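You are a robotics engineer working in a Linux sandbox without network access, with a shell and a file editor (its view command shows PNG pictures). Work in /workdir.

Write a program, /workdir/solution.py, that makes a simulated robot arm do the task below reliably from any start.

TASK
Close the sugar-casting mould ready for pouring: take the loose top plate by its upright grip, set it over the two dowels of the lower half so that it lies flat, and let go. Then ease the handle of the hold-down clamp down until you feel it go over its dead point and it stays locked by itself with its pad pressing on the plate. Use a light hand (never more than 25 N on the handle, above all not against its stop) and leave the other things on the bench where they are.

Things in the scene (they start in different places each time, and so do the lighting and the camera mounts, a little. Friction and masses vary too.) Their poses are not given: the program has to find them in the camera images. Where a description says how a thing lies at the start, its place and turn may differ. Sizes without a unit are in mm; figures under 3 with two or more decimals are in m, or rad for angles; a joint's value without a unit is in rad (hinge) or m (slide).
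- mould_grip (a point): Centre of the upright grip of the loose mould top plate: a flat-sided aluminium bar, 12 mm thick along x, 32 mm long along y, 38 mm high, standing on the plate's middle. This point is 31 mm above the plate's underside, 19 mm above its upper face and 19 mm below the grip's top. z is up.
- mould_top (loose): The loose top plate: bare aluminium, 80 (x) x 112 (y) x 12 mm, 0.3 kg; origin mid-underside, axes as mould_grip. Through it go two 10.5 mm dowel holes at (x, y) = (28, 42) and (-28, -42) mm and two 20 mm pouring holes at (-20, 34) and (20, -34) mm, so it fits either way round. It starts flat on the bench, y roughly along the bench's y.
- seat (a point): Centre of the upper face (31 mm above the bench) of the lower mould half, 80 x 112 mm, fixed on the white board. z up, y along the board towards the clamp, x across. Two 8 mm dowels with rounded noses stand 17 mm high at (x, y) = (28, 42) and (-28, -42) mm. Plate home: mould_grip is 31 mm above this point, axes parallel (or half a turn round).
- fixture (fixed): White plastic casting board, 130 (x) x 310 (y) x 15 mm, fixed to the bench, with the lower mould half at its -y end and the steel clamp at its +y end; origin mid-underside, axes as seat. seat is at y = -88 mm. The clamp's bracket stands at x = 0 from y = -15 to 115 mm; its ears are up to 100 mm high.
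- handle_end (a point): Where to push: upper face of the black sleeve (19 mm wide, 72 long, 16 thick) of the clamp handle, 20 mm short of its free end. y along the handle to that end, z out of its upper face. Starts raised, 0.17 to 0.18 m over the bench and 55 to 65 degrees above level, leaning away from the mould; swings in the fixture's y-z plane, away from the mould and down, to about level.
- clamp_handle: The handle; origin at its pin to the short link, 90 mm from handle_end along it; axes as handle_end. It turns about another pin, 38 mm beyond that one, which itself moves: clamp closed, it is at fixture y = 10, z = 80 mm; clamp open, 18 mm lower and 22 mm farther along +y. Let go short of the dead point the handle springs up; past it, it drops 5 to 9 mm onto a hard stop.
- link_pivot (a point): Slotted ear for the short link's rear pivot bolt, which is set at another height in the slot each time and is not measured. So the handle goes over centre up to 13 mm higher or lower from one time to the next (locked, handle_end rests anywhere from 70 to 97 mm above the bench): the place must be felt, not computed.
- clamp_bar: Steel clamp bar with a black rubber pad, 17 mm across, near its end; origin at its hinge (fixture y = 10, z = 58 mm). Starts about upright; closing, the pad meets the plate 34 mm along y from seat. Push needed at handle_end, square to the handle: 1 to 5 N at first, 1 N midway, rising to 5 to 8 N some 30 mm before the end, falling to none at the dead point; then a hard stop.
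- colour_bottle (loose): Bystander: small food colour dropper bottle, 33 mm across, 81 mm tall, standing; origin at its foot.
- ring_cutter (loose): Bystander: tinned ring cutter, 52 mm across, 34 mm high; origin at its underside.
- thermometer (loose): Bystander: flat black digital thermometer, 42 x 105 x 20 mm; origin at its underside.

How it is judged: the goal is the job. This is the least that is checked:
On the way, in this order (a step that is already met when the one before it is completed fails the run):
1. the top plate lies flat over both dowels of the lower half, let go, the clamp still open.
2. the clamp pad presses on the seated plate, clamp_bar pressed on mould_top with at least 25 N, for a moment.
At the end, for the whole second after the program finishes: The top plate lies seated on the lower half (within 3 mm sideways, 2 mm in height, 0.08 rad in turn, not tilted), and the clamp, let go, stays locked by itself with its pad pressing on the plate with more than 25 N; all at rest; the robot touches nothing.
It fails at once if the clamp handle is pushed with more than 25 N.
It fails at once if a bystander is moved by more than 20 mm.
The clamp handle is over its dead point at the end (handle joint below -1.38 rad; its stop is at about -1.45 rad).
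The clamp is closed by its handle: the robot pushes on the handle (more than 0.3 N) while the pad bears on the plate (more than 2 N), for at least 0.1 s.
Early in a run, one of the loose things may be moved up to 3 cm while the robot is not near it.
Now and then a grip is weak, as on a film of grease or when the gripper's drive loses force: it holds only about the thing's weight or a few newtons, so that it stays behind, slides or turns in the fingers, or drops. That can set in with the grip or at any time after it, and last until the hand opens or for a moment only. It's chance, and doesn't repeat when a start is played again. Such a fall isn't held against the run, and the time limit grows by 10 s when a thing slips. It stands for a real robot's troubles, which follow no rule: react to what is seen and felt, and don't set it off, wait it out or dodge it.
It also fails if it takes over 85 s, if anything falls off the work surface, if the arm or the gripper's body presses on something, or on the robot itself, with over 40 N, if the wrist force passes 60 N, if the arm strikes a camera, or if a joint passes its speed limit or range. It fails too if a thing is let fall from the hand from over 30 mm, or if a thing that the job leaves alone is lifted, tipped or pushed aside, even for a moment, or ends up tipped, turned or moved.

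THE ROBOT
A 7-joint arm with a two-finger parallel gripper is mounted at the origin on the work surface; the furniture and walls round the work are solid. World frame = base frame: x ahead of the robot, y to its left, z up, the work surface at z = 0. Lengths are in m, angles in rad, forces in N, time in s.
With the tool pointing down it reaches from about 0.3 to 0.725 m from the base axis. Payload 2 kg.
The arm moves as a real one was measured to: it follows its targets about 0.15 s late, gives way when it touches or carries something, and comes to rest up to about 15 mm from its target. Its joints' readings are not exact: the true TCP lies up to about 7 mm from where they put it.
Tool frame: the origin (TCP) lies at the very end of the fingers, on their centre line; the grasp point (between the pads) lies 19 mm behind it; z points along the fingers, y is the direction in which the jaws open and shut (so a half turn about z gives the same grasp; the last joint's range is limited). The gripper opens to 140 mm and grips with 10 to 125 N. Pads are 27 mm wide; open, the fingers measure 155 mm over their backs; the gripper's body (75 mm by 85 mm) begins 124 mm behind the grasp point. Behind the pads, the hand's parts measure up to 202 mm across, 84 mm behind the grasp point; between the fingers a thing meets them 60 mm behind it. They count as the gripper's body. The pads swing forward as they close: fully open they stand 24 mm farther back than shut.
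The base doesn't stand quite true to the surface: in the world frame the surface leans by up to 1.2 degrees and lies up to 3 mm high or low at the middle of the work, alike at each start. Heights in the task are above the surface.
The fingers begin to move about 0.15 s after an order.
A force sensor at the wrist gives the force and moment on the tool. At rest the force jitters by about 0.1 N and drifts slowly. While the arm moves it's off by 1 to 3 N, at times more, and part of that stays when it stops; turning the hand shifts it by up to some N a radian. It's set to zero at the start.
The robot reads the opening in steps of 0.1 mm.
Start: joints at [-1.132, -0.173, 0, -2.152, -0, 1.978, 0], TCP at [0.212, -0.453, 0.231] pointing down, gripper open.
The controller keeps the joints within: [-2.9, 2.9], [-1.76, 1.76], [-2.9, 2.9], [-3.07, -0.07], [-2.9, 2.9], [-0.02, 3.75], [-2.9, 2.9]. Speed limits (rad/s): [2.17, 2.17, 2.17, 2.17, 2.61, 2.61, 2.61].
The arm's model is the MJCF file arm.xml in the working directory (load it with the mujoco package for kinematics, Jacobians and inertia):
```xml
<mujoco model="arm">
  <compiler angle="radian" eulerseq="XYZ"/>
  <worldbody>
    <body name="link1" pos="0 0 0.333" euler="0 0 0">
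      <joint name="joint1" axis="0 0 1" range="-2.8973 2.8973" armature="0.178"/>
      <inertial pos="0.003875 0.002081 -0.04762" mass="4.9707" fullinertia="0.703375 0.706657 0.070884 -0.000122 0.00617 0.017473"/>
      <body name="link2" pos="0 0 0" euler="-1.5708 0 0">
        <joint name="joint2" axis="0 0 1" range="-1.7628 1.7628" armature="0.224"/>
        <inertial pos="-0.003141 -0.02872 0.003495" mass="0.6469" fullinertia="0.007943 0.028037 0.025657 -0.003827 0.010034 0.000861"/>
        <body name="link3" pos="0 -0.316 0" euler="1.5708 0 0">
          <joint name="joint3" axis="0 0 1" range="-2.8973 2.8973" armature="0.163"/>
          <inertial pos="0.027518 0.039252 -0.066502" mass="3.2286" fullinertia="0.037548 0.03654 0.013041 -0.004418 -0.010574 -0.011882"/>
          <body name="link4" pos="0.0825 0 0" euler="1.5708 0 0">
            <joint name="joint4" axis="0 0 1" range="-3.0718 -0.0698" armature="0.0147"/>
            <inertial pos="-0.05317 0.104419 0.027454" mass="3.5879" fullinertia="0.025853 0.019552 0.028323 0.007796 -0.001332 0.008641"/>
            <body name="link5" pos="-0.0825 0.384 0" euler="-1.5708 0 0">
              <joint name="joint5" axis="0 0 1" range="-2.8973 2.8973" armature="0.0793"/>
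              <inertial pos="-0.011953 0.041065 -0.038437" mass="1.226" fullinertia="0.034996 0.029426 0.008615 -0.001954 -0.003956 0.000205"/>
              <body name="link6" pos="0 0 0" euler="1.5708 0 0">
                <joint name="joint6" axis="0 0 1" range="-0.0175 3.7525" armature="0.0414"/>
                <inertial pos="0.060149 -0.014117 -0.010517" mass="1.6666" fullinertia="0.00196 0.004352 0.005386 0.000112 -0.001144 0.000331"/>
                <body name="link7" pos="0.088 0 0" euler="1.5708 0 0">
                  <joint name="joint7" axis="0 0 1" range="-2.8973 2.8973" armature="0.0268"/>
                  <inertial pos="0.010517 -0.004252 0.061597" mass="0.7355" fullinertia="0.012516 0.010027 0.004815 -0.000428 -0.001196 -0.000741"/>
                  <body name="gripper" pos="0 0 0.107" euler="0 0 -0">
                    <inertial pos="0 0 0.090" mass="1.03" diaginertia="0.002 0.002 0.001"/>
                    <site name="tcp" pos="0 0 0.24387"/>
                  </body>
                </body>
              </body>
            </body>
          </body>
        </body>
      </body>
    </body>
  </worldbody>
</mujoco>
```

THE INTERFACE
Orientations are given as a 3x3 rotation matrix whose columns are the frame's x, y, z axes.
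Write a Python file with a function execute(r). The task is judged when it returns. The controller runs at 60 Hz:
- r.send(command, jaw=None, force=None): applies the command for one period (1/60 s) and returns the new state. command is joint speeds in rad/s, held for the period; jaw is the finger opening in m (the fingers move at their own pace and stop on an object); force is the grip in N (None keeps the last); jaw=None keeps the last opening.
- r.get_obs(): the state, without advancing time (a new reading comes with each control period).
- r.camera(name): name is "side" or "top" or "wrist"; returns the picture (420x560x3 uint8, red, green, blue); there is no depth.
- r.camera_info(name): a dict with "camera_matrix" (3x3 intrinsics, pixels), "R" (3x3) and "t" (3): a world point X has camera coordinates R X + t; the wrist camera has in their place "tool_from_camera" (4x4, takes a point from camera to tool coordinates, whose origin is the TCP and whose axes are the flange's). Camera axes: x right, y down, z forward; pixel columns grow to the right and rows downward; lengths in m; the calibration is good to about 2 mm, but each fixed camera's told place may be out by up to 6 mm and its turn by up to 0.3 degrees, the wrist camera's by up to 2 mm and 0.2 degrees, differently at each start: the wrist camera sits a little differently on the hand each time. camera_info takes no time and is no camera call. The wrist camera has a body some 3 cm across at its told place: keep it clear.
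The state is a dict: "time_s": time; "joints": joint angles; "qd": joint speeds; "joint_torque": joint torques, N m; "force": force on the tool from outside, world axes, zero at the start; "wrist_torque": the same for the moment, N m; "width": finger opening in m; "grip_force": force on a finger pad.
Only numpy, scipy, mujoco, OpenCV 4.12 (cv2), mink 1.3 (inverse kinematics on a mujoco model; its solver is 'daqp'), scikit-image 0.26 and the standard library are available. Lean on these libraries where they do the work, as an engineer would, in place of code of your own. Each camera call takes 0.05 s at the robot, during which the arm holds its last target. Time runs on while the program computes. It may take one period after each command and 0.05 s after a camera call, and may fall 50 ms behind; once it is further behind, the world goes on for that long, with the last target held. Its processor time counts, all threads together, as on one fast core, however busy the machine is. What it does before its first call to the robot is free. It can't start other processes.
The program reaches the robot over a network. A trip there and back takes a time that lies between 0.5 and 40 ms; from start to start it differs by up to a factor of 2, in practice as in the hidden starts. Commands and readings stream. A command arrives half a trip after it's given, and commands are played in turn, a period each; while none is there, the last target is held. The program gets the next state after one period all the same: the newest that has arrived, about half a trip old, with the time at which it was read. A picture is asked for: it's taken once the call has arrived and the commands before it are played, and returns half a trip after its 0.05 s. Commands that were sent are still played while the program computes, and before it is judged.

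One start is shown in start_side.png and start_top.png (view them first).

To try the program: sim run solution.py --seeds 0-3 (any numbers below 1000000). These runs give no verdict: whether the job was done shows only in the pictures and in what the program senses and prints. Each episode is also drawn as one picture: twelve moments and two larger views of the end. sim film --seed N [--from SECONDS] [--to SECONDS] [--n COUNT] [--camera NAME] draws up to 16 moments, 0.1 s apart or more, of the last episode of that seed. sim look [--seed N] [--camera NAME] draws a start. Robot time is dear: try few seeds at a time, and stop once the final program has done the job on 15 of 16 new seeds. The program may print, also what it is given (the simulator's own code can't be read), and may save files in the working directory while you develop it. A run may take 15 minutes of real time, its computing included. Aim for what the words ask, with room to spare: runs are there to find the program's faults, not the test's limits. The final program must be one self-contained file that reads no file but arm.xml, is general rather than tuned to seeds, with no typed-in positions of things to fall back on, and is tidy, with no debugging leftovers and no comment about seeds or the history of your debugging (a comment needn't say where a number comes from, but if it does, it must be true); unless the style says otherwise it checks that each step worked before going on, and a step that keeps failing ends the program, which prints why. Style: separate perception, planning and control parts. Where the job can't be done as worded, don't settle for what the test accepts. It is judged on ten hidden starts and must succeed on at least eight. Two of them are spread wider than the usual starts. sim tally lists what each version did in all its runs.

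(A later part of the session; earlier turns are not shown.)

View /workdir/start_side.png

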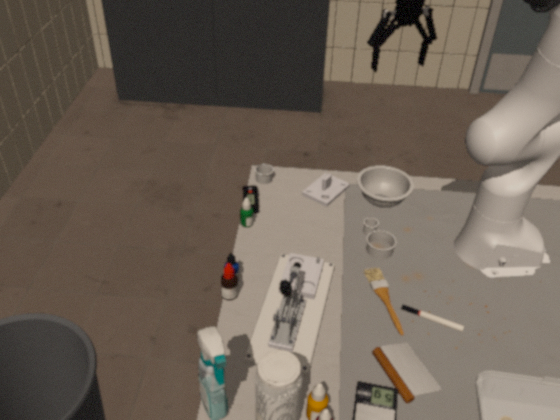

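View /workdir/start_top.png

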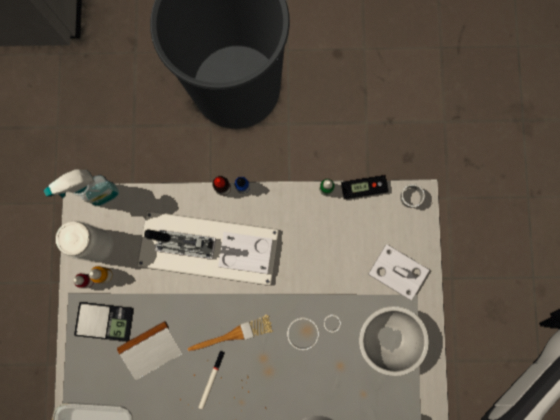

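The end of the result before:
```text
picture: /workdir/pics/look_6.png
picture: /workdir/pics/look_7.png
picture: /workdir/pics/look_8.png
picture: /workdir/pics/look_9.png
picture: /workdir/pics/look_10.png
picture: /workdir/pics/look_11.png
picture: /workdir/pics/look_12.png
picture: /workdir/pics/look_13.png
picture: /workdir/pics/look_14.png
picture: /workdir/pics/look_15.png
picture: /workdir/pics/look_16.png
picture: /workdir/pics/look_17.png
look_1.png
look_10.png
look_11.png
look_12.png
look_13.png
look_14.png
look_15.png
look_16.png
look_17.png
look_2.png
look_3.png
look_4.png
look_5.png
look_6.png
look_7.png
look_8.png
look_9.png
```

```bash
cd /workdir; python -c "
import cv2,numpy as np
ims=[cv2.resize(cv2.imread(f'pics/look_{i}.png')[150:400,40:470],None,fx=1.5,fy=1.5,interpolation=cv2.INTER_CUBIC) for i in range(6,18)]
cv2.imwrite('data/m.png',np.vstack([np.hstack(ims[i*3:i*3+3]) for i in range(4)]))
"
```

View /workdir/data/m.png

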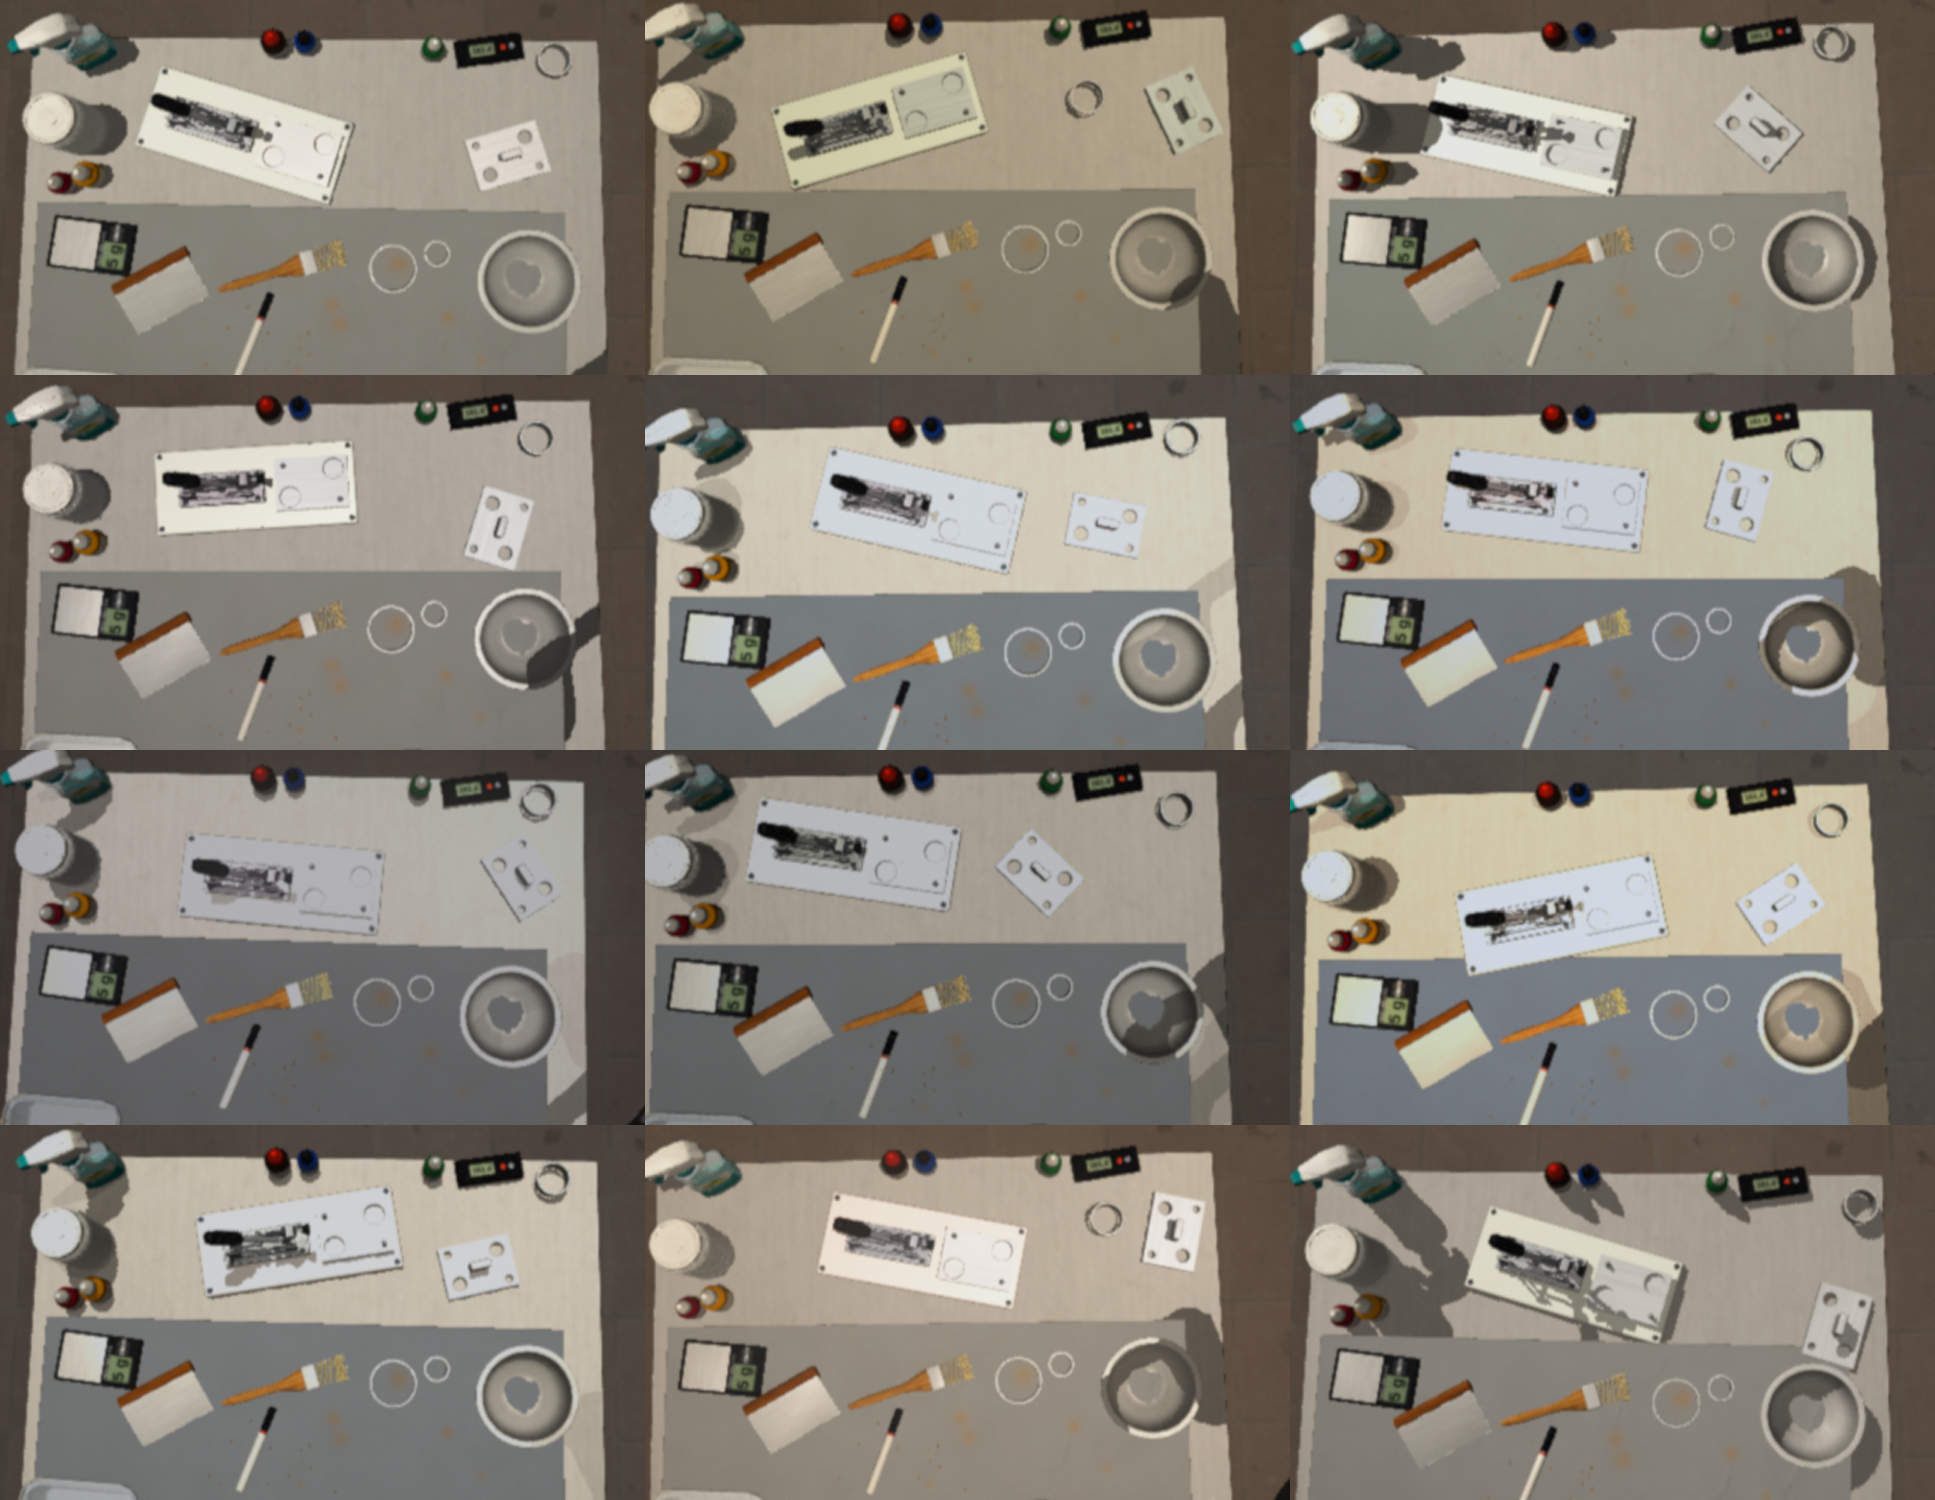

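```bash
cd /workdir; cat > dev/coarse.py <<'E'
import numpy as np, cv2, pickle, time
def rect(hx,hy,step=0.002):
    P=[];N=[]
    for s in(-1,1):
        for y in np.arange(-hy+step/2,hy,step): P.append((s*hx,y));N.append((s,0))
        for x in np.arange(-hx+step/2,hx,step): P.append((x,s*hy));N.append((0,s))
    return np.array(P),np.array(N,float)
def circ(x,y,r,step=0.002):
    a=np.linspace(0,2*np.pi,int(2*np.pi*r/step),endpoint=False);N=np.c_[np.cos(a),np.sin(a)]
    return np.array([x,y])+r*N,N
def cat(*l): return np.vstack([a[0] for a in l]),np.vstack([a[1] for a in l])
PL=cat(rect(.04,.056),circ(.028,.042,.00525),circ(-.028,-.042,.00525),circ(-.02,.034,.01),circ(.02,-.034,.01))
BD=rect(.065,.155)
X0,X1,Y0,Y1,S=0.25,0.8,-0.5,0.5,0.002
def rectify(img,inf,z):
    K,R,t=inf['camera_matrix'],inf['R'],inf['t']
    H=K@np.c_[R[:,0]*S,R[:,1]*S,R@np.array([X0,Y0,z])+t]
    return cv2.warpPerspective(img,H,(int((X1-X0)/S),int((Y1-Y0)/S)),flags=cv2.INTER_LINEAR|cv2.WARP_INVERSE_MAP)
def field(im):
    f=np.log(im.astype(np.float32)+10)
    gx=cv2.Sobel(f,-1,1,0)/8;gy=cv2.Sobel(f,-1,0,1)/8
    a=(gx*gx-gy*gy).mean(2);b=(2*gx*gy).mean(2);m=(gx*gx+gy*gy).mean(2)+0.012**2
    return np.dstack([a/m,b/m])
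def search(F,M,yaws):
    out=[]
    h=int(np.linalg.norm(M[0],axis=1).max()/S)+2
    for a in yaws:
        c,s=np.cos(a),np.sin(a);R=np.array([[c,-s],[s,c]])
        p=np.rint(M[0]@R.T/S).astype(int)+h;n=M[1]@R.T
        T=np.zeros((2*h+1,2*h+1,2),np.float32)
        np.add.at(T,(p[:,1],p[:,0]),np.c_[n[:,0]**2-n[:,1]**2,2*n[:,0]*n[:,1]]/len(p))
        sc=cv2.filter2D(F[...,0],-1,T[...,0],borderType=0)+cv2.filter2D(F[...,1],-1,T[...,1],borderType=0)
        _,v,_,(u,w)=cv2.minMaxLoc(sc); out.append((v,X0+u*S,Y0+w*S,a))
    return sorted(out)[::-1]
def find(img,inf):
    p=search(field(rectify(img,inf,.012)),PL,np.radians(np.arange(-90,90,3)))
    b=search(field(rectify(img,inf,.015)),BD,np.radians(np.arange(-45,45,1.5)))
    return p,b
if __name__=='__main__':
    d=pickle.load(open('data/p0_0.pkl','rb'))
    for i in range(6,18):
        img=cv2.imread(f'pics/look_{i}.png')[...,::-1].copy()
        t=time.process_time();p,b=find(img,d['top_info']);t=time.process_time()-t
        nx=[q for q in p if np.hypot(q[1]-p[0][1],q[2]-p[0][2])>.01 or abs(q[3]-p[0][3])>.2][0]
        print(i-6,np.round(p[0],3),np.round(nx,3),np.round(b[0],3),round(t,2))
E
python dev/coarse.py
```

```text
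0 [ 0.917  0.422 -0.144  0.314] [ 0.427  0.43   0.174 -0.314] [ 0.786  0.452  0.254 -0.288] 4.74
1 [ 0.818  0.492 -0.194 -1.152] [0.713 0.504 0.188 0.314] [0.84  0.476 0.272 0.288] 4.64
2 [ 0.79   0.464 -0.084 -0.733] [ 0.629  0.436  0.184 -0.209] [ 0.722  0.454  0.264 -0.209] 5.41
3 [ 0.914  0.426 -0.132  1.257] [0.621 0.494 0.154 0.052] [0.701 0.484 0.238 0.079] 5.03
4 [ 0.761  0.43  -0.074 -0.209] [0.345 0.44  0.1   1.309] [ 0.709  0.448  0.21  -0.209] 5.18
5 [ 0.786  0.468 -0.058  1.309] [ 0.504  0.458  0.154 -0.105] [ 0.637  0.464  0.24  -0.105] 5.46
6 [ 0.519  0.466 -0.17  -0.995] [ 0.359  0.45   0.116 -0.105] [ 0.616  0.452  0.2   -0.105] 5.39
7 [ 0.821  0.472  0.026 -0.733] [ 0.453  0.49   0.226 -0.157] [ 0.751  0.498  0.312 -0.131] 5.31
8 [ 0.856  0.424 -0.12   0.576] [ 0.398  0.566 -0.202  0.052] [0.729 0.406 0.212 0.209] 5.56
9 [ 0.777  0.444 -0.1    0.209] [ 0.422  0.302  0.468 -0.105] [0.733 0.478 0.174 0.157] 5.5
10 [ 0.894  0.496 -0.18   1.361] [ 0.419  0.452  0.124 -0.157] [ 0.661  0.468  0.21  -0.183] 5.9
11 [ 0.863  0.356 -0.204  1.257] [ 0.584  0.406  0.112 -0.262] [ 0.924  0.43   0.196 -0.288] 5.84
```

```bash
cd /workdir; cat > dev/probe1.py <<'E'
import numpy as np, pickle, time, os, sys, mujoco, cv2
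cv2.setNumThreads(0)
exec(open('dev/coarse.py').read().split("if __name__")[0])
from scipy.spatial.transform import Rotation as Rot
m=mujoco.MjModel.from_xml_path('arm.xml');dd=mujoco.MjData(m)
def fk(q):
    dd.qpos[:]=q;mujoco.mj_kinematics(m,dd);mujoco.mj_comPos(m,dd)
    T=np.eye(4);T[:3,:3]=dd.site_xmat[0].reshape(3,3);T[:3,3]=dd.site_xpos[0];return T
def ik(p,R,q):
    q=q.copy()
    for i in range(30):
        T=fk(q);e=np.r_[p-T[:3,3],Rot.from_matrix(R@T[:3,:3].T).as_rotvec()]
        J=np.zeros((6,7));mujoco.mj_jacSite(m,dd,J[:3],J[3:],0)
        J=np.vstack([J,[0,0,1,0,0,0,0]]);e=np.r_[e,-q[2]]
        dq=np.linalg.solve(J.T@J+1e-6*np.eye(7),J.T@e);q+=dq*min(1,.5/np.abs(dq).max())
        if np.abs(e).max()<1e-6:break
    return q
def down(y): c,s=np.cos(y),np.sin(y);return np.array([[c,s,0],[s,-c,0],[0,0,-1.]])
def execute(r):
    D={'shots':[],'log':[]};st={'qt':r.get_obs()['joints'].copy()}
    def step(q,**k):
        v=(q-st['qt'])*60;st['qt']=q.copy();o=r.send(v,**k);D['log'].append((q.copy(),o));return o
    def move(p,y,T,hold=0.5,**k):
        q0=st['qt'].copy();q1=ik(np.array(p),down(y),q0);n=int(T*60)
        for i in range(1,n+1):
            s=i/n;step(q0+(q1-q0)*(10*s**3-15*s**4+6*s**5),**k)
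        for i in range(int(hold*60)):o=step(q1)
        print(np.round(p,3),'err mm',np.round((fk(o['joints'])[:3,3]-p)*1e3,1),np.round(o['joints']-q1,3),np.round(o['force'],1))
    def shot(n,tag):
        im=r.camera(n);D['shots'].append(dict(tag=tag,name=n,img=im,info=r.camera_info(n),obs=r.get_obs()));return im
    im=shot('top','start');shot('side','start')
    t=time.process_time();p,b=find(im,r.camera_info('top'));print('cpu',time.process_time()-t,r.get_obs()['time_s']);p=p[0];b=b[0];print(p,b);D['p']=p;D['b']=b
    yp=p[3]+np.pi/2
    if yp>1.8: yp-=np.pi
    move([p[1],p[2],.2],yp,2.5);shot('wrist','plate.2')
    move([p[1],p[2],.1],yp,1);shot('wrist','plate.1')
    move([p[1],p[2],.065],yp,.7,jaw=.05);shot('wrist','plate.065')
    move([p[1],p[2],.2],yp,1,jaw=.14)
    yb=b[3]+np.pi/2;u=np.array([np.cos(yb),np.sin(yb)]);c=np.array(b[1:3])
    move([*(c-.088*u),.2],yb,2);shot('wrist','seat.2')
    move([*(c-.088*u),.11],yb,1);shot('wrist','seat.11')
    move([*(c-.088*u),.075],yb,1,jaw=.012);shot('wrist','seat.075')
    move([*(c-.088*u),.23],yb,1,jaw=.14)
    move([*(c+.05*u),.23],yb,1);shot('wrist','clamp')
    move([*(c+.05*u),.23],yb-np.pi/2,1.5);shot('wrist','clamp90')
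    move([*(c+.05*u),.23],yb-np.pi/2,.5,hold=1,jaw=0);shot('wrist','clamp90shut');shot('side','end')
    q0=st['qt'].copy();P0=fk(q0)[:3,3]
    for ax in range(3):
        for i in range(150):
            pp=P0.copy();pp[ax]+=0.015*(1-np.cos(2*np.pi*i/150));step(ik(pp,down(yb-np.pi/2),st['qt']))
    k=len([f for f in os.listdir('data') if f.startswith('p1_')])
    pickle.dump(D,open(f'data/p1_{k}.pkl','wb'))
E
sim run dev/probe1.py --seeds 0; python -c "
import pickle,cv2,numpy as np
D=pickle.load(open('data/p1_0.pkl','rb'))
ims=[s['img'][...,::-1] for s in D['shots'][2:11]]
cv2.imwrite('data/m.png',np.vstack([np.hstack(ims[i*3:i*3+3]) for i in range(3)]))"
```

View /workdir/data/m.png

```text
seed 0: ran (30.86 s, 2.21 s of it while the program computed)
  peaks (forces smoothed over 0.04 s; joint_speed as a share of its limit): {'wrist_N': 1.99, 'joint_speed': 0.72}
  printed:
    cpu 6.034713443999999 2.3167
    (0.917434811592102, 0.42200000000000004, -0.14400000000000002, np.float64(0.3141592653589793)) (0.7860061526298523, 0.452, 0.254, np.float64(-0.2879793265790644))
    [ 0.422 -0.144  0.2  ] err mm [-2.9 -1.  -1.9] [-0.022  0.023  0.021  0.023  0.    -0.029 -0.015] [ 0.  -0.1 -0.1]
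    [ 0.422 -0.144  0.1  ] err mm [-4.7  0.2 -0.7] [-0.022  0.006  0.021  0.009  0.    -0.023 -0.015] [ 0.   0.2 -0. ]
    [ 0.422 -0.144  0.065] err mm [-5.2  0.7 -0.4] [-0.022  0.001  0.021  0.004  0.    -0.022 -0.014] [0.2 0.1 0. ]
    [ 0.422 -0.144  0.2  ] err mm [ 3.5 -3.  -0.6] [-0.021 -0.003  0.021 -0.009  0.     0.023 -0.014] [ 0.1 -0.1 -0.1]
    [0.427 0.17  0.2  ] err mm [ 0.8 -1.  -0.7] [-0.02  -0.014  0.02  -0.019  0.     0.021  0.016] [-1.6 -2.8 -0.2]
    [0.427 0.17  0.11 ] err mm [-3.2 -2.2 -0.1] [-0.02   0.004  0.02   0.008  0.    -0.021  0.015] [-1.9 -2.6  0.2]
    [0.427 0.17  0.075] err mm [-3.7 -2.   1.4] [-0.02  -0.002  0.02   0.006  0.    -0.024  0.015] [-1.7 -2.7  0.1]
    [0.427 0.17  0.23 ] err mm [ 4.8  0.7 -0. ] [-0.02  -0.006  0.019 -0.011  0.     0.025  0.015] [-1.5 -2.5 -0.2]
    [0.466 0.302 0.23 ] err mm [ 3.8  1.3 -1.9] [-0.017 -0.008  0.015 -0.02   0.     0.033 -0.014] [-1.6 -3.  -0.1]
    [0.466 0.302 0.23 ] err mm [ 3.1  0.9 -2.2] [-0.017 -0.008  0.015 -0.02   0.     0.031 -0.016] [-1.4 -0.2  0.2]
    [0.466 0.302 0.23 ] err mm [ 3.1  0.9 -2.2] [-0.017 -0.008  0.015 -0.02   0.     0.03  -0.015] [-1.5 -0.2 -0. ]
seed 0 drawn, picture: /workdir/pics/film_3_0.png
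1 run
```

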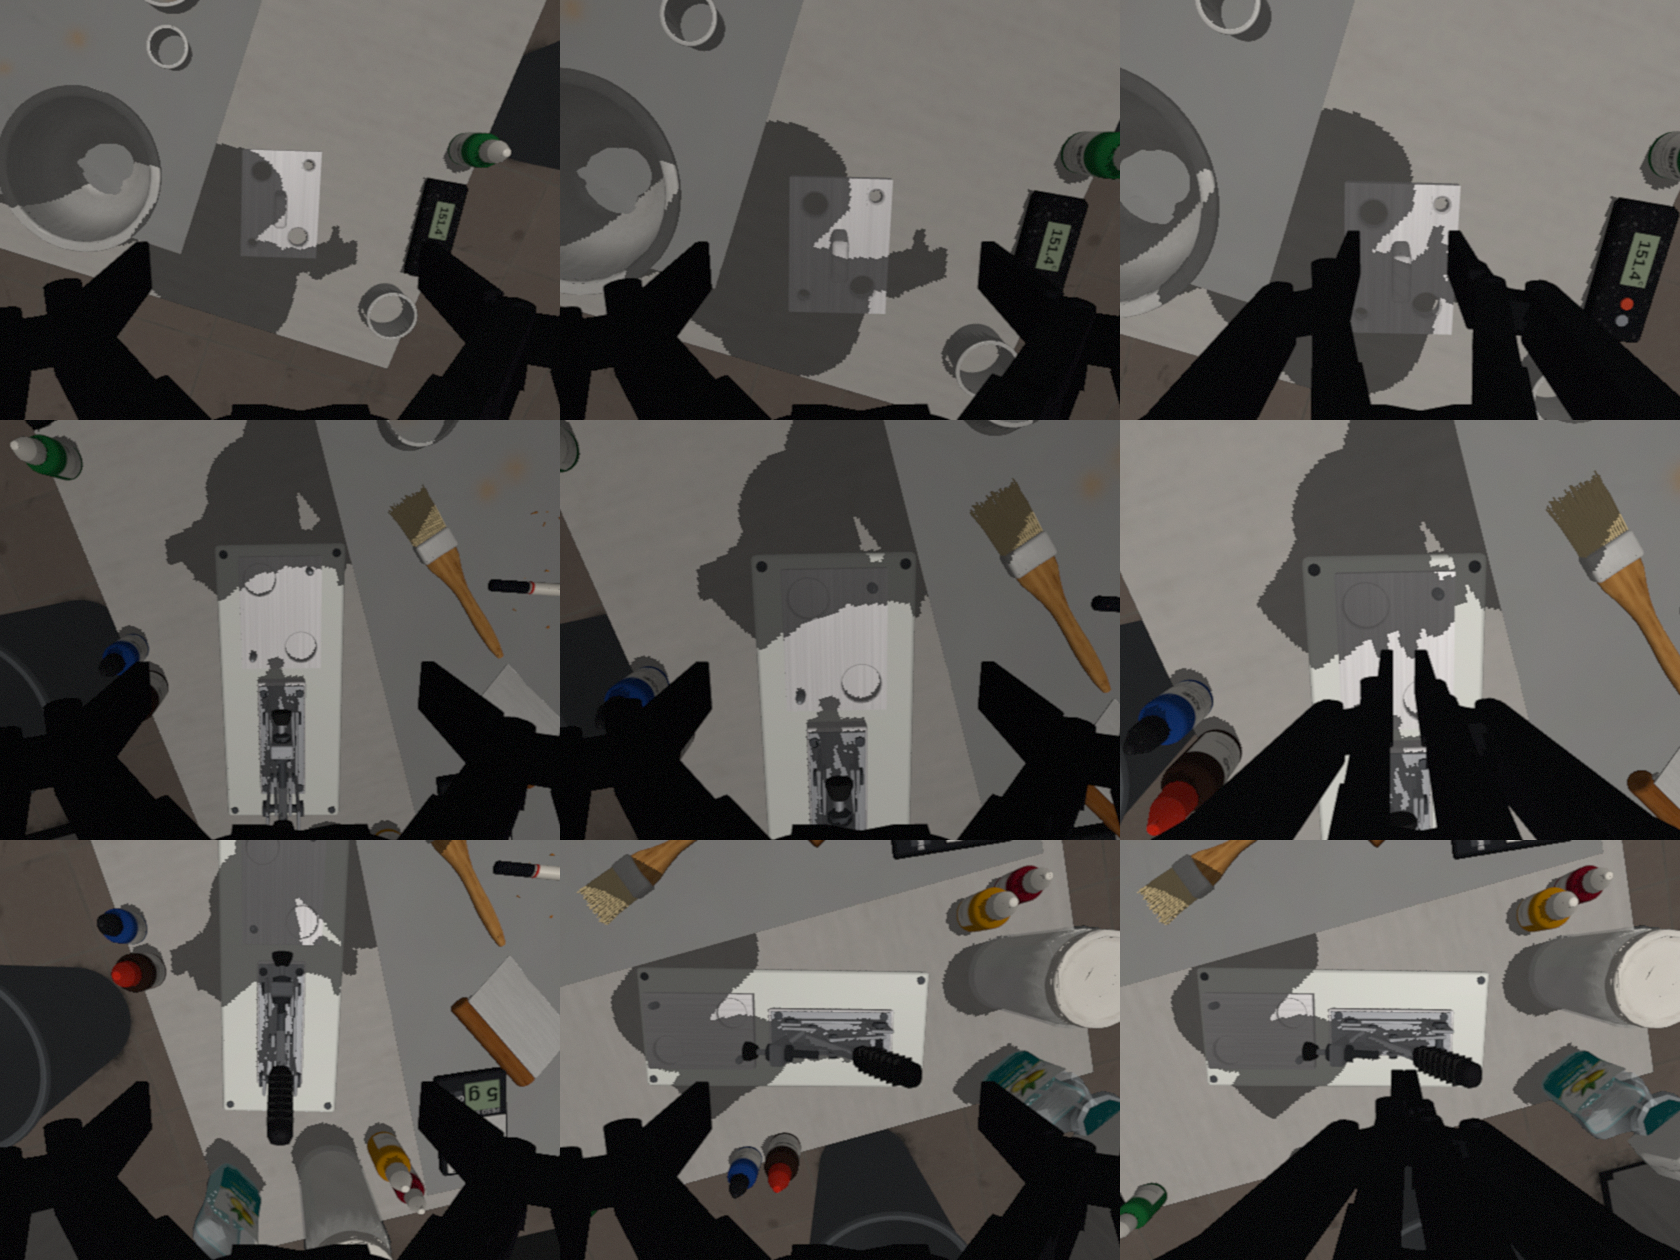

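```bash
cd /workdir; python -c "
import pickle,cv2,numpy as np
D=pickle.load(open('data/p1_0.pkl','rb'))
def z(i,x,y):
    im=D['shots'][i]['img'][y:y+200,x:x+200,::-1].astype(np.float32)
    im=np.clip((np.log(im+5)-np.log(40))/(np.log(220)-np.log(40)),0,1)*255
    return cv2.resize(im,None,fx=4,fy=4,interpolation=cv2.INTER_CUBIC).clip(0,255).astype(np.uint8)
cv2.imwrite('data/m.png',np.vstack([np.hstack([z(3,180,140),z(6,175,115)]),np.hstack([z(7,175,115),z(9,180,100)])]))
import sys; sys.path.insert(0,'dev')
L=D['log'];print(len(L))
for i in range(len(L)-450,len(L),6): print(round(L[i][1]['time_s'],2),np.round((L[i][0]-L[-451][0])*1e3,0),np.round((L[i][1]['joints']-L[i][0])*1e3,0),np.round(L[i][1]['force'],1))
"
```

View /workdir/data/m.png

View /workdir/pics/film_3_0.png

```text
1602
22.07 [ 0.  0. -0.  0. -0. -0.  0.] [-17.  -8.  15. -20.   0.  30. -15.] [-1.4 -0.1 -0. ]
22.18 [-0.  1.  0.  1.  0. -0. -0.] [-17. -10.  15. -22.   0.  31. -15.] [-1.5 -0.1  0.1]
22.27 [-2.  5.  0.  6.  0. -1. -2.] [-15. -13.  15. -26.   0.  31. -13.] [-1.5 -0.1 -0. ]
22.38 [-4. 10.  0. 13.  0. -2. -4.] [-13. -19.  15. -32.   0.  33. -11.] [-1.3  0.3  0. ]
22.48 [-7. 18.  0. 22.  0. -4. -7.] [-10. -26.  14. -40.   0.  34.  -8.] [-1.5 -0.2 -0.1]
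22.57 [-10.  26.   0.  32.   0.  -6. -10.] [ -7. -32.  12. -46.   0.  36.  -5.] [-2.  -0.   0.4]
22.68 [-13.  36.   0.  44.   0.  -8. -13.] [ -4. -35.   9. -50.   0.  38.  -2.] [-1.7 -0.7  0. ]
22.77 [-17.  46.   0.  56.   0. -10. -17.] [ -0. -36.   6. -52.   0.  41.   2.] [-1.6 -0.5 -0. ]
22.88 [-20.  55.   0.  68.   0. -13. -20.] [  3. -35.   4. -53.   0.  42.   5.] [-1.2  0.5 -0.1]
22.98 [-23.  63.   0.  78.   0. -15. -23.] [  6. -34.   1. -51.   0.  42.   8.] [-2.1 -0.1 -0.3]
23.07 [-26.  70.   0.  86.   0. -17. -26.] [  6. -31.   1. -48.   0.  42.  10.] [-1.8 -0.5  0.6]
23.18 [-27.  75.   0.  92.   0. -18. -27.] [  5. -28.   0. -44.   0.  40.  12.] [-2.   0.2 -0.3]
23.27 [-28.  77.   0.  95.   0. -18. -28.] [  4. -23.   0. -39.   0.  39.  13.] [-1.5 -0.  -0.1]
23.38 [-28.  77.   0.  95.   0. -18. -28.] [  3. -19.   0. -33.   0.  37.  13.] [-1.3  0.1 -0.1]
23.48 [-27.  75.   0.  92.   0. -18. -27.] [  2. -14.   0. -26.   0.  34.  12.] [-1.3 -0.3  0. ]
23.57 [-26.  70.   0.  86.   0. -17. -26.] [  0.  -9.   0. -20.   0.  32.  10.] [-1.2  0.   0.1]
23.68 [-23.  63.   0.  78.   0. -15. -23.] [ -2.  -2.   0. -11.   0.  29.   8.] [-2.  -0.3  0.1]
23.77 [-20.  55.   0.  68.   0. -13. -20.] [-5.  6.  0. -1. -0. 24.  5.] [-1.4  0.1  0.4]
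23.88 [-17.  46.   0.  56.   0. -10. -17.] [-8. 15.  1. 11.  0. 19.  2.] [-1.2 -0.4  0.5]
23.98 [-13.  36.   0.  44.   0.  -8. -13.] [-11.  25.   2.  22.   0.  14.  -2.] [-1.1 -0.7  0. ]
24.07 [-10.  26.   0.  32.   0.  -6. -10.] [-11.  33.   3.  31.   0.  11.  -5.] [-1.2  0.6 -1. ]
24.18 [-7. 18.  0. 22.  0. -4. -7.] [-11.  37.   3.  35.   0.   9.  -8.] [-1.3  0.   0.1]
24.27 [-4. 10.  0. 13.  0. -2. -4.] [-10.  36.   3.  34.   0.   7. -11.] [-1.1 -0.2  0.3]
24.38 [-2.  5.  0.  6.  0. -1. -2.] [ -9.  32.   3.  31.   0.   6. -13.] [-1.7  0.2  0.1]
24.48 [-0.  1.  0.  1.  0. -0. -0.] [ -9.  27.   3.  26.   0.   5. -15.] [-2.  -0.3  0.2]
24.57 [-0.  0.  0.  0.  0. -0. -0.] [ -8.  22.   3.  20.   0.   5. -15.] [-1.3 -0.1  0.2]
24.68 [ 1.  1. -0.  1.  0. -0.  1.] [ -8.  18.   3.  15.   0.   5. -16.] [-1.6 -0.   0.3]
24.77 [ 3.  3. -0.  4.  0. -1.  3.] [ -9.  15.   3.  11.   0.   5. -18.] [-1.8 -0.1  0.2]
24.88 [ 6.  7. -0.  8.  0. -1.  6.] [-12.  11.   3.   6.   0.   6. -21.] [-1.5 -0.1  0.1]
24.98 [10. 12. -0. 14.  0. -2. 10.] [-14.   6.   3.   1.   0.   7. -23.] [-1.4 -0.5 -0. ]
25.07 [16. 17. -0. 21.  0. -4. 16.] [-14.   1.   3.  -6.   0.   8. -24.] [-1.1 -0.3 -0. ]
25.18 [21. 24. -0. 29.  0. -5. 21.] [-15.  -6.   3. -14.   0.  10. -25.] [-1.6 -0.6  0.1]
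25.27 [26. 30. -0. 37.  0. -7. 26.] [-15. -12.   3. -22.   0.  11. -25.] [-1.5 -0.6  0.3]
25.38 [32. 36. -0. 44.  0. -8. 32.] [-14. -18.   3. -28.   0.  13. -25.] [-1.7 -0.3  0.2]
25.48 [36. 42. -0. 51.  0. -9. 36.] [-14. -23.   3. -32.   0.  14. -24.] [-1.3 -0.1 -0.1]
25.57 [ 40.  46.  -0.  57.   0. -10.  40.] [-12. -25.   3. -33.   0.  15. -22.] [-1.2 -0.5 -0. ]
25.68 [ 43.  49.  -0.  61.   0. -11.  43.] [-11. -24.   3. -32.   0.  16. -21.] [-1.8 -0.1  0.2]
25.77 [ 44.  51.  -0.  63.   0. -12.  44.] [ -9. -21.   3. -29.   0.  16. -19.] [-1.6  0.2  0.4]
25.88 [ 44.  51.  -0.  63.   0. -12.  44.] [ -7. -17.   3. -25.   0.  16. -17.] [-1.6  0.   0.2]
25.98 [ 43.  49.  -0.  61.   0. -11.  43.] [ -6. -13.   3. -21.   0.  16. -15.] [-1.7 -0.1  0.2]
26.07 [ 40.  46.  -0.  57.   0. -10.  40.] [ -3. -10.   3. -17.   0.  15. -12.] [-1.3 -0.3  0.2]
26.18 [36. 42. -0. 51.  0. -9. 36.] [  1.  -5.   3. -11.   0.  14.  -9.] [-1.4 -0.3  0. ]
26.27 [32. 36. -0. 44.  0. -8. 32.] [ 5.  0.  3. -4.  0. 13. -4.] [-1.9 -0.1  0.2]
26.38 [26. 30. -0. 37.  0. -7. 26.] [ 9.  7.  1.  3.  0. 11.  1.] [-1.3 -0.7  0.3]
26.48 [21. 24. -0. 29.  0. -5. 21.] [11. 13. -0. 11.  0. 10.  7.] [-1.5 -0.4  0.1]
26.57 [16. 17. -0. 21.  0. -4. 16.] [11. 19. -1. 18.  0.  8. 12.] [-1.3 -0.4  0.1]
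26.68 [10. 12. -0. 14.  0. -2. 10.] [10. 25. -1. 23.  0.  7. 17.] [-1.5  0.5  0. ]
26.77 [ 6.  7. -0.  8.  0. -1.  6.] [10. 29. -1. 25.  0.  6. 21.] [-1.7 -0.3 -0.3]
26.88 [ 3.  3. -0.  4.  0. -1.  3.] [ 9. 28. -1. 25.  0.  5. 22.] [-1.8 -0.1 -0. ]
26.98 [ 1.  1. -0.  1.  0. -0.  1.] [ 7. 26. -1. 23.  0.  5. 21.] [-1.7 -0.3  0.2]
27.07 [ 0.  0. -0.  0. -0. -0.  0.] [ 5. 22. -1. 19.  0.  5. 19.] [-1.  -0.3  0. ]
27.18 [ 0. -0. -0.  1.  0. -1. -0.] [ 4. 19. -1. 15.  0.  6. 18.] [-1.4 -0.3  0.2]
27.27 [ 0. -1.  0.  4.  0. -5. -0.] [ 4. 19. -1. 11.  0.  9. 18.] [-1.2 -0.1 -0.1]
27.38 [  0.  -2.   0.   8.   0. -10.  -0.] [ 4. 19. -1.  7.  0. 15. 18.] [-1.3 -0.  -0.3]
27.48 [  0.  -4.   0.  14.   0. -17.  -0.] [ 4. 19. -1.  1.  0. 22. 18.] [-1.7  0.3  0. ]
27.57 [  0.  -5.   0.  21.   0. -26.  -0.] [ 4. 16. -1. -6.  0. 30. 18.] [-1.5  0.3 -0. ]
27.68 [  0.  -7.   0.  28.   0. -35.  -0.] [  4.  13.  -1. -13.   0.  37.  17.] [-1.8  0.1 -0.7]
27.77 [  0.  -8.   0.  36.   0. -44.  -0.] [  4.  10.  -1. -17.   0.  41.  17.] [-1.6  0.   0.1]
27.88 [  0. -10.   0.  43.   0. -53.  -0.] [  4.   7.  -1. -19.   0.  41.  17.] [-1.7 -0.7  0.2]
27.98 [  0. -11.   0.  50.   0. -61.  -0.] [  4.   6.  -1. -19.   0.  41.  17.] [-1.5 -0.4 -0.2]
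28.07 [  0. -12.   0.  56.   0. -67.  -0.] [  4.   6.  -1. -17.   0.  39.  17.] [-1.3 -0.2  0.7]
28.18 [  0. -12.   0.  60.   0. -72.  -0.] [  4.   6.  -1. -15.   0.  36.  17.] [-1.3 -0.  -0.1]
28.27 [  0. -13.  -0.  62.   0. -74.  -0.] [  4.   6.  -1. -12.   0.  32.  17.] [-1.8 -0.2 -0. ]
28.38 [  0. -13.  -0.  62.   0. -74.  -0.] [ 4.  6. -1. -8.  0. 29. 17.] [-1.  -0.1  0.4]
28.48 [  0. -12.  -0.  60.   0. -72.  -0.] [ 4.  5. -1. -5.  0. 25. 17.] [-1.4 -0.4  0.2]
28.57 [  0. -12.   0.  56.   0. -67.  -0.] [ 4.  5. -1. -1.  0. 19. 17.] [-0.8 -0.2  0.1]
28.68 [  0. -11.   0.  50.   0. -61.  -0.] [ 4.  4. -1.  4.  0. 13. 17.] [-1.2 -0.1  0.2]
28.77 [  0. -10.   0.  43.   0. -53.  -0.] [ 4.  3. -1.  9.  0.  5. 17.] [-1.6  0.1  0.4]
28.88 [  0.  -8.   0.  36.   0. -44.  -0.] [ 4.  1. -1. 12.  0. -4. 17.] [-2.2 -0.6  0.1]
28.98 [  0.  -7.   0.  28.   0. -35.  -0.] [  4.  -0.  -1.  13.   0. -13.  17.] [-0.6  0.6  0.3]
29.07 [  0.  -5.   0.  21.   0. -26.  -0.] [  4.  -2.  -1.  14.   0. -23.  17.] [-0.9 -0.4  0.1]
29.18 [  0.  -4.   0.  14.   0. -17.  -0.] [  4.  -3.  -1.  14.   0. -31.  17.] [-1.2 -0.8 -0. ]
29.27 [  0.  -2.   0.   8.   0. -10.  -0.] [  4.  -4.  -1.  14.   0. -35.  17.] [-1.6 -0.3  0.2]
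29.38 [ 0. -1.  0.  4.  0. -5. -0.] [  4.  -3.  -1.  12.   0. -34.  17.] [-1.8 -0.4  0.1]
29.48 [ 0. -0. -0.  1.  0. -1. -0.] [  4.  -2.  -1.  10.   0. -31.  17.] [-1.2  0.1 -0.3]
```

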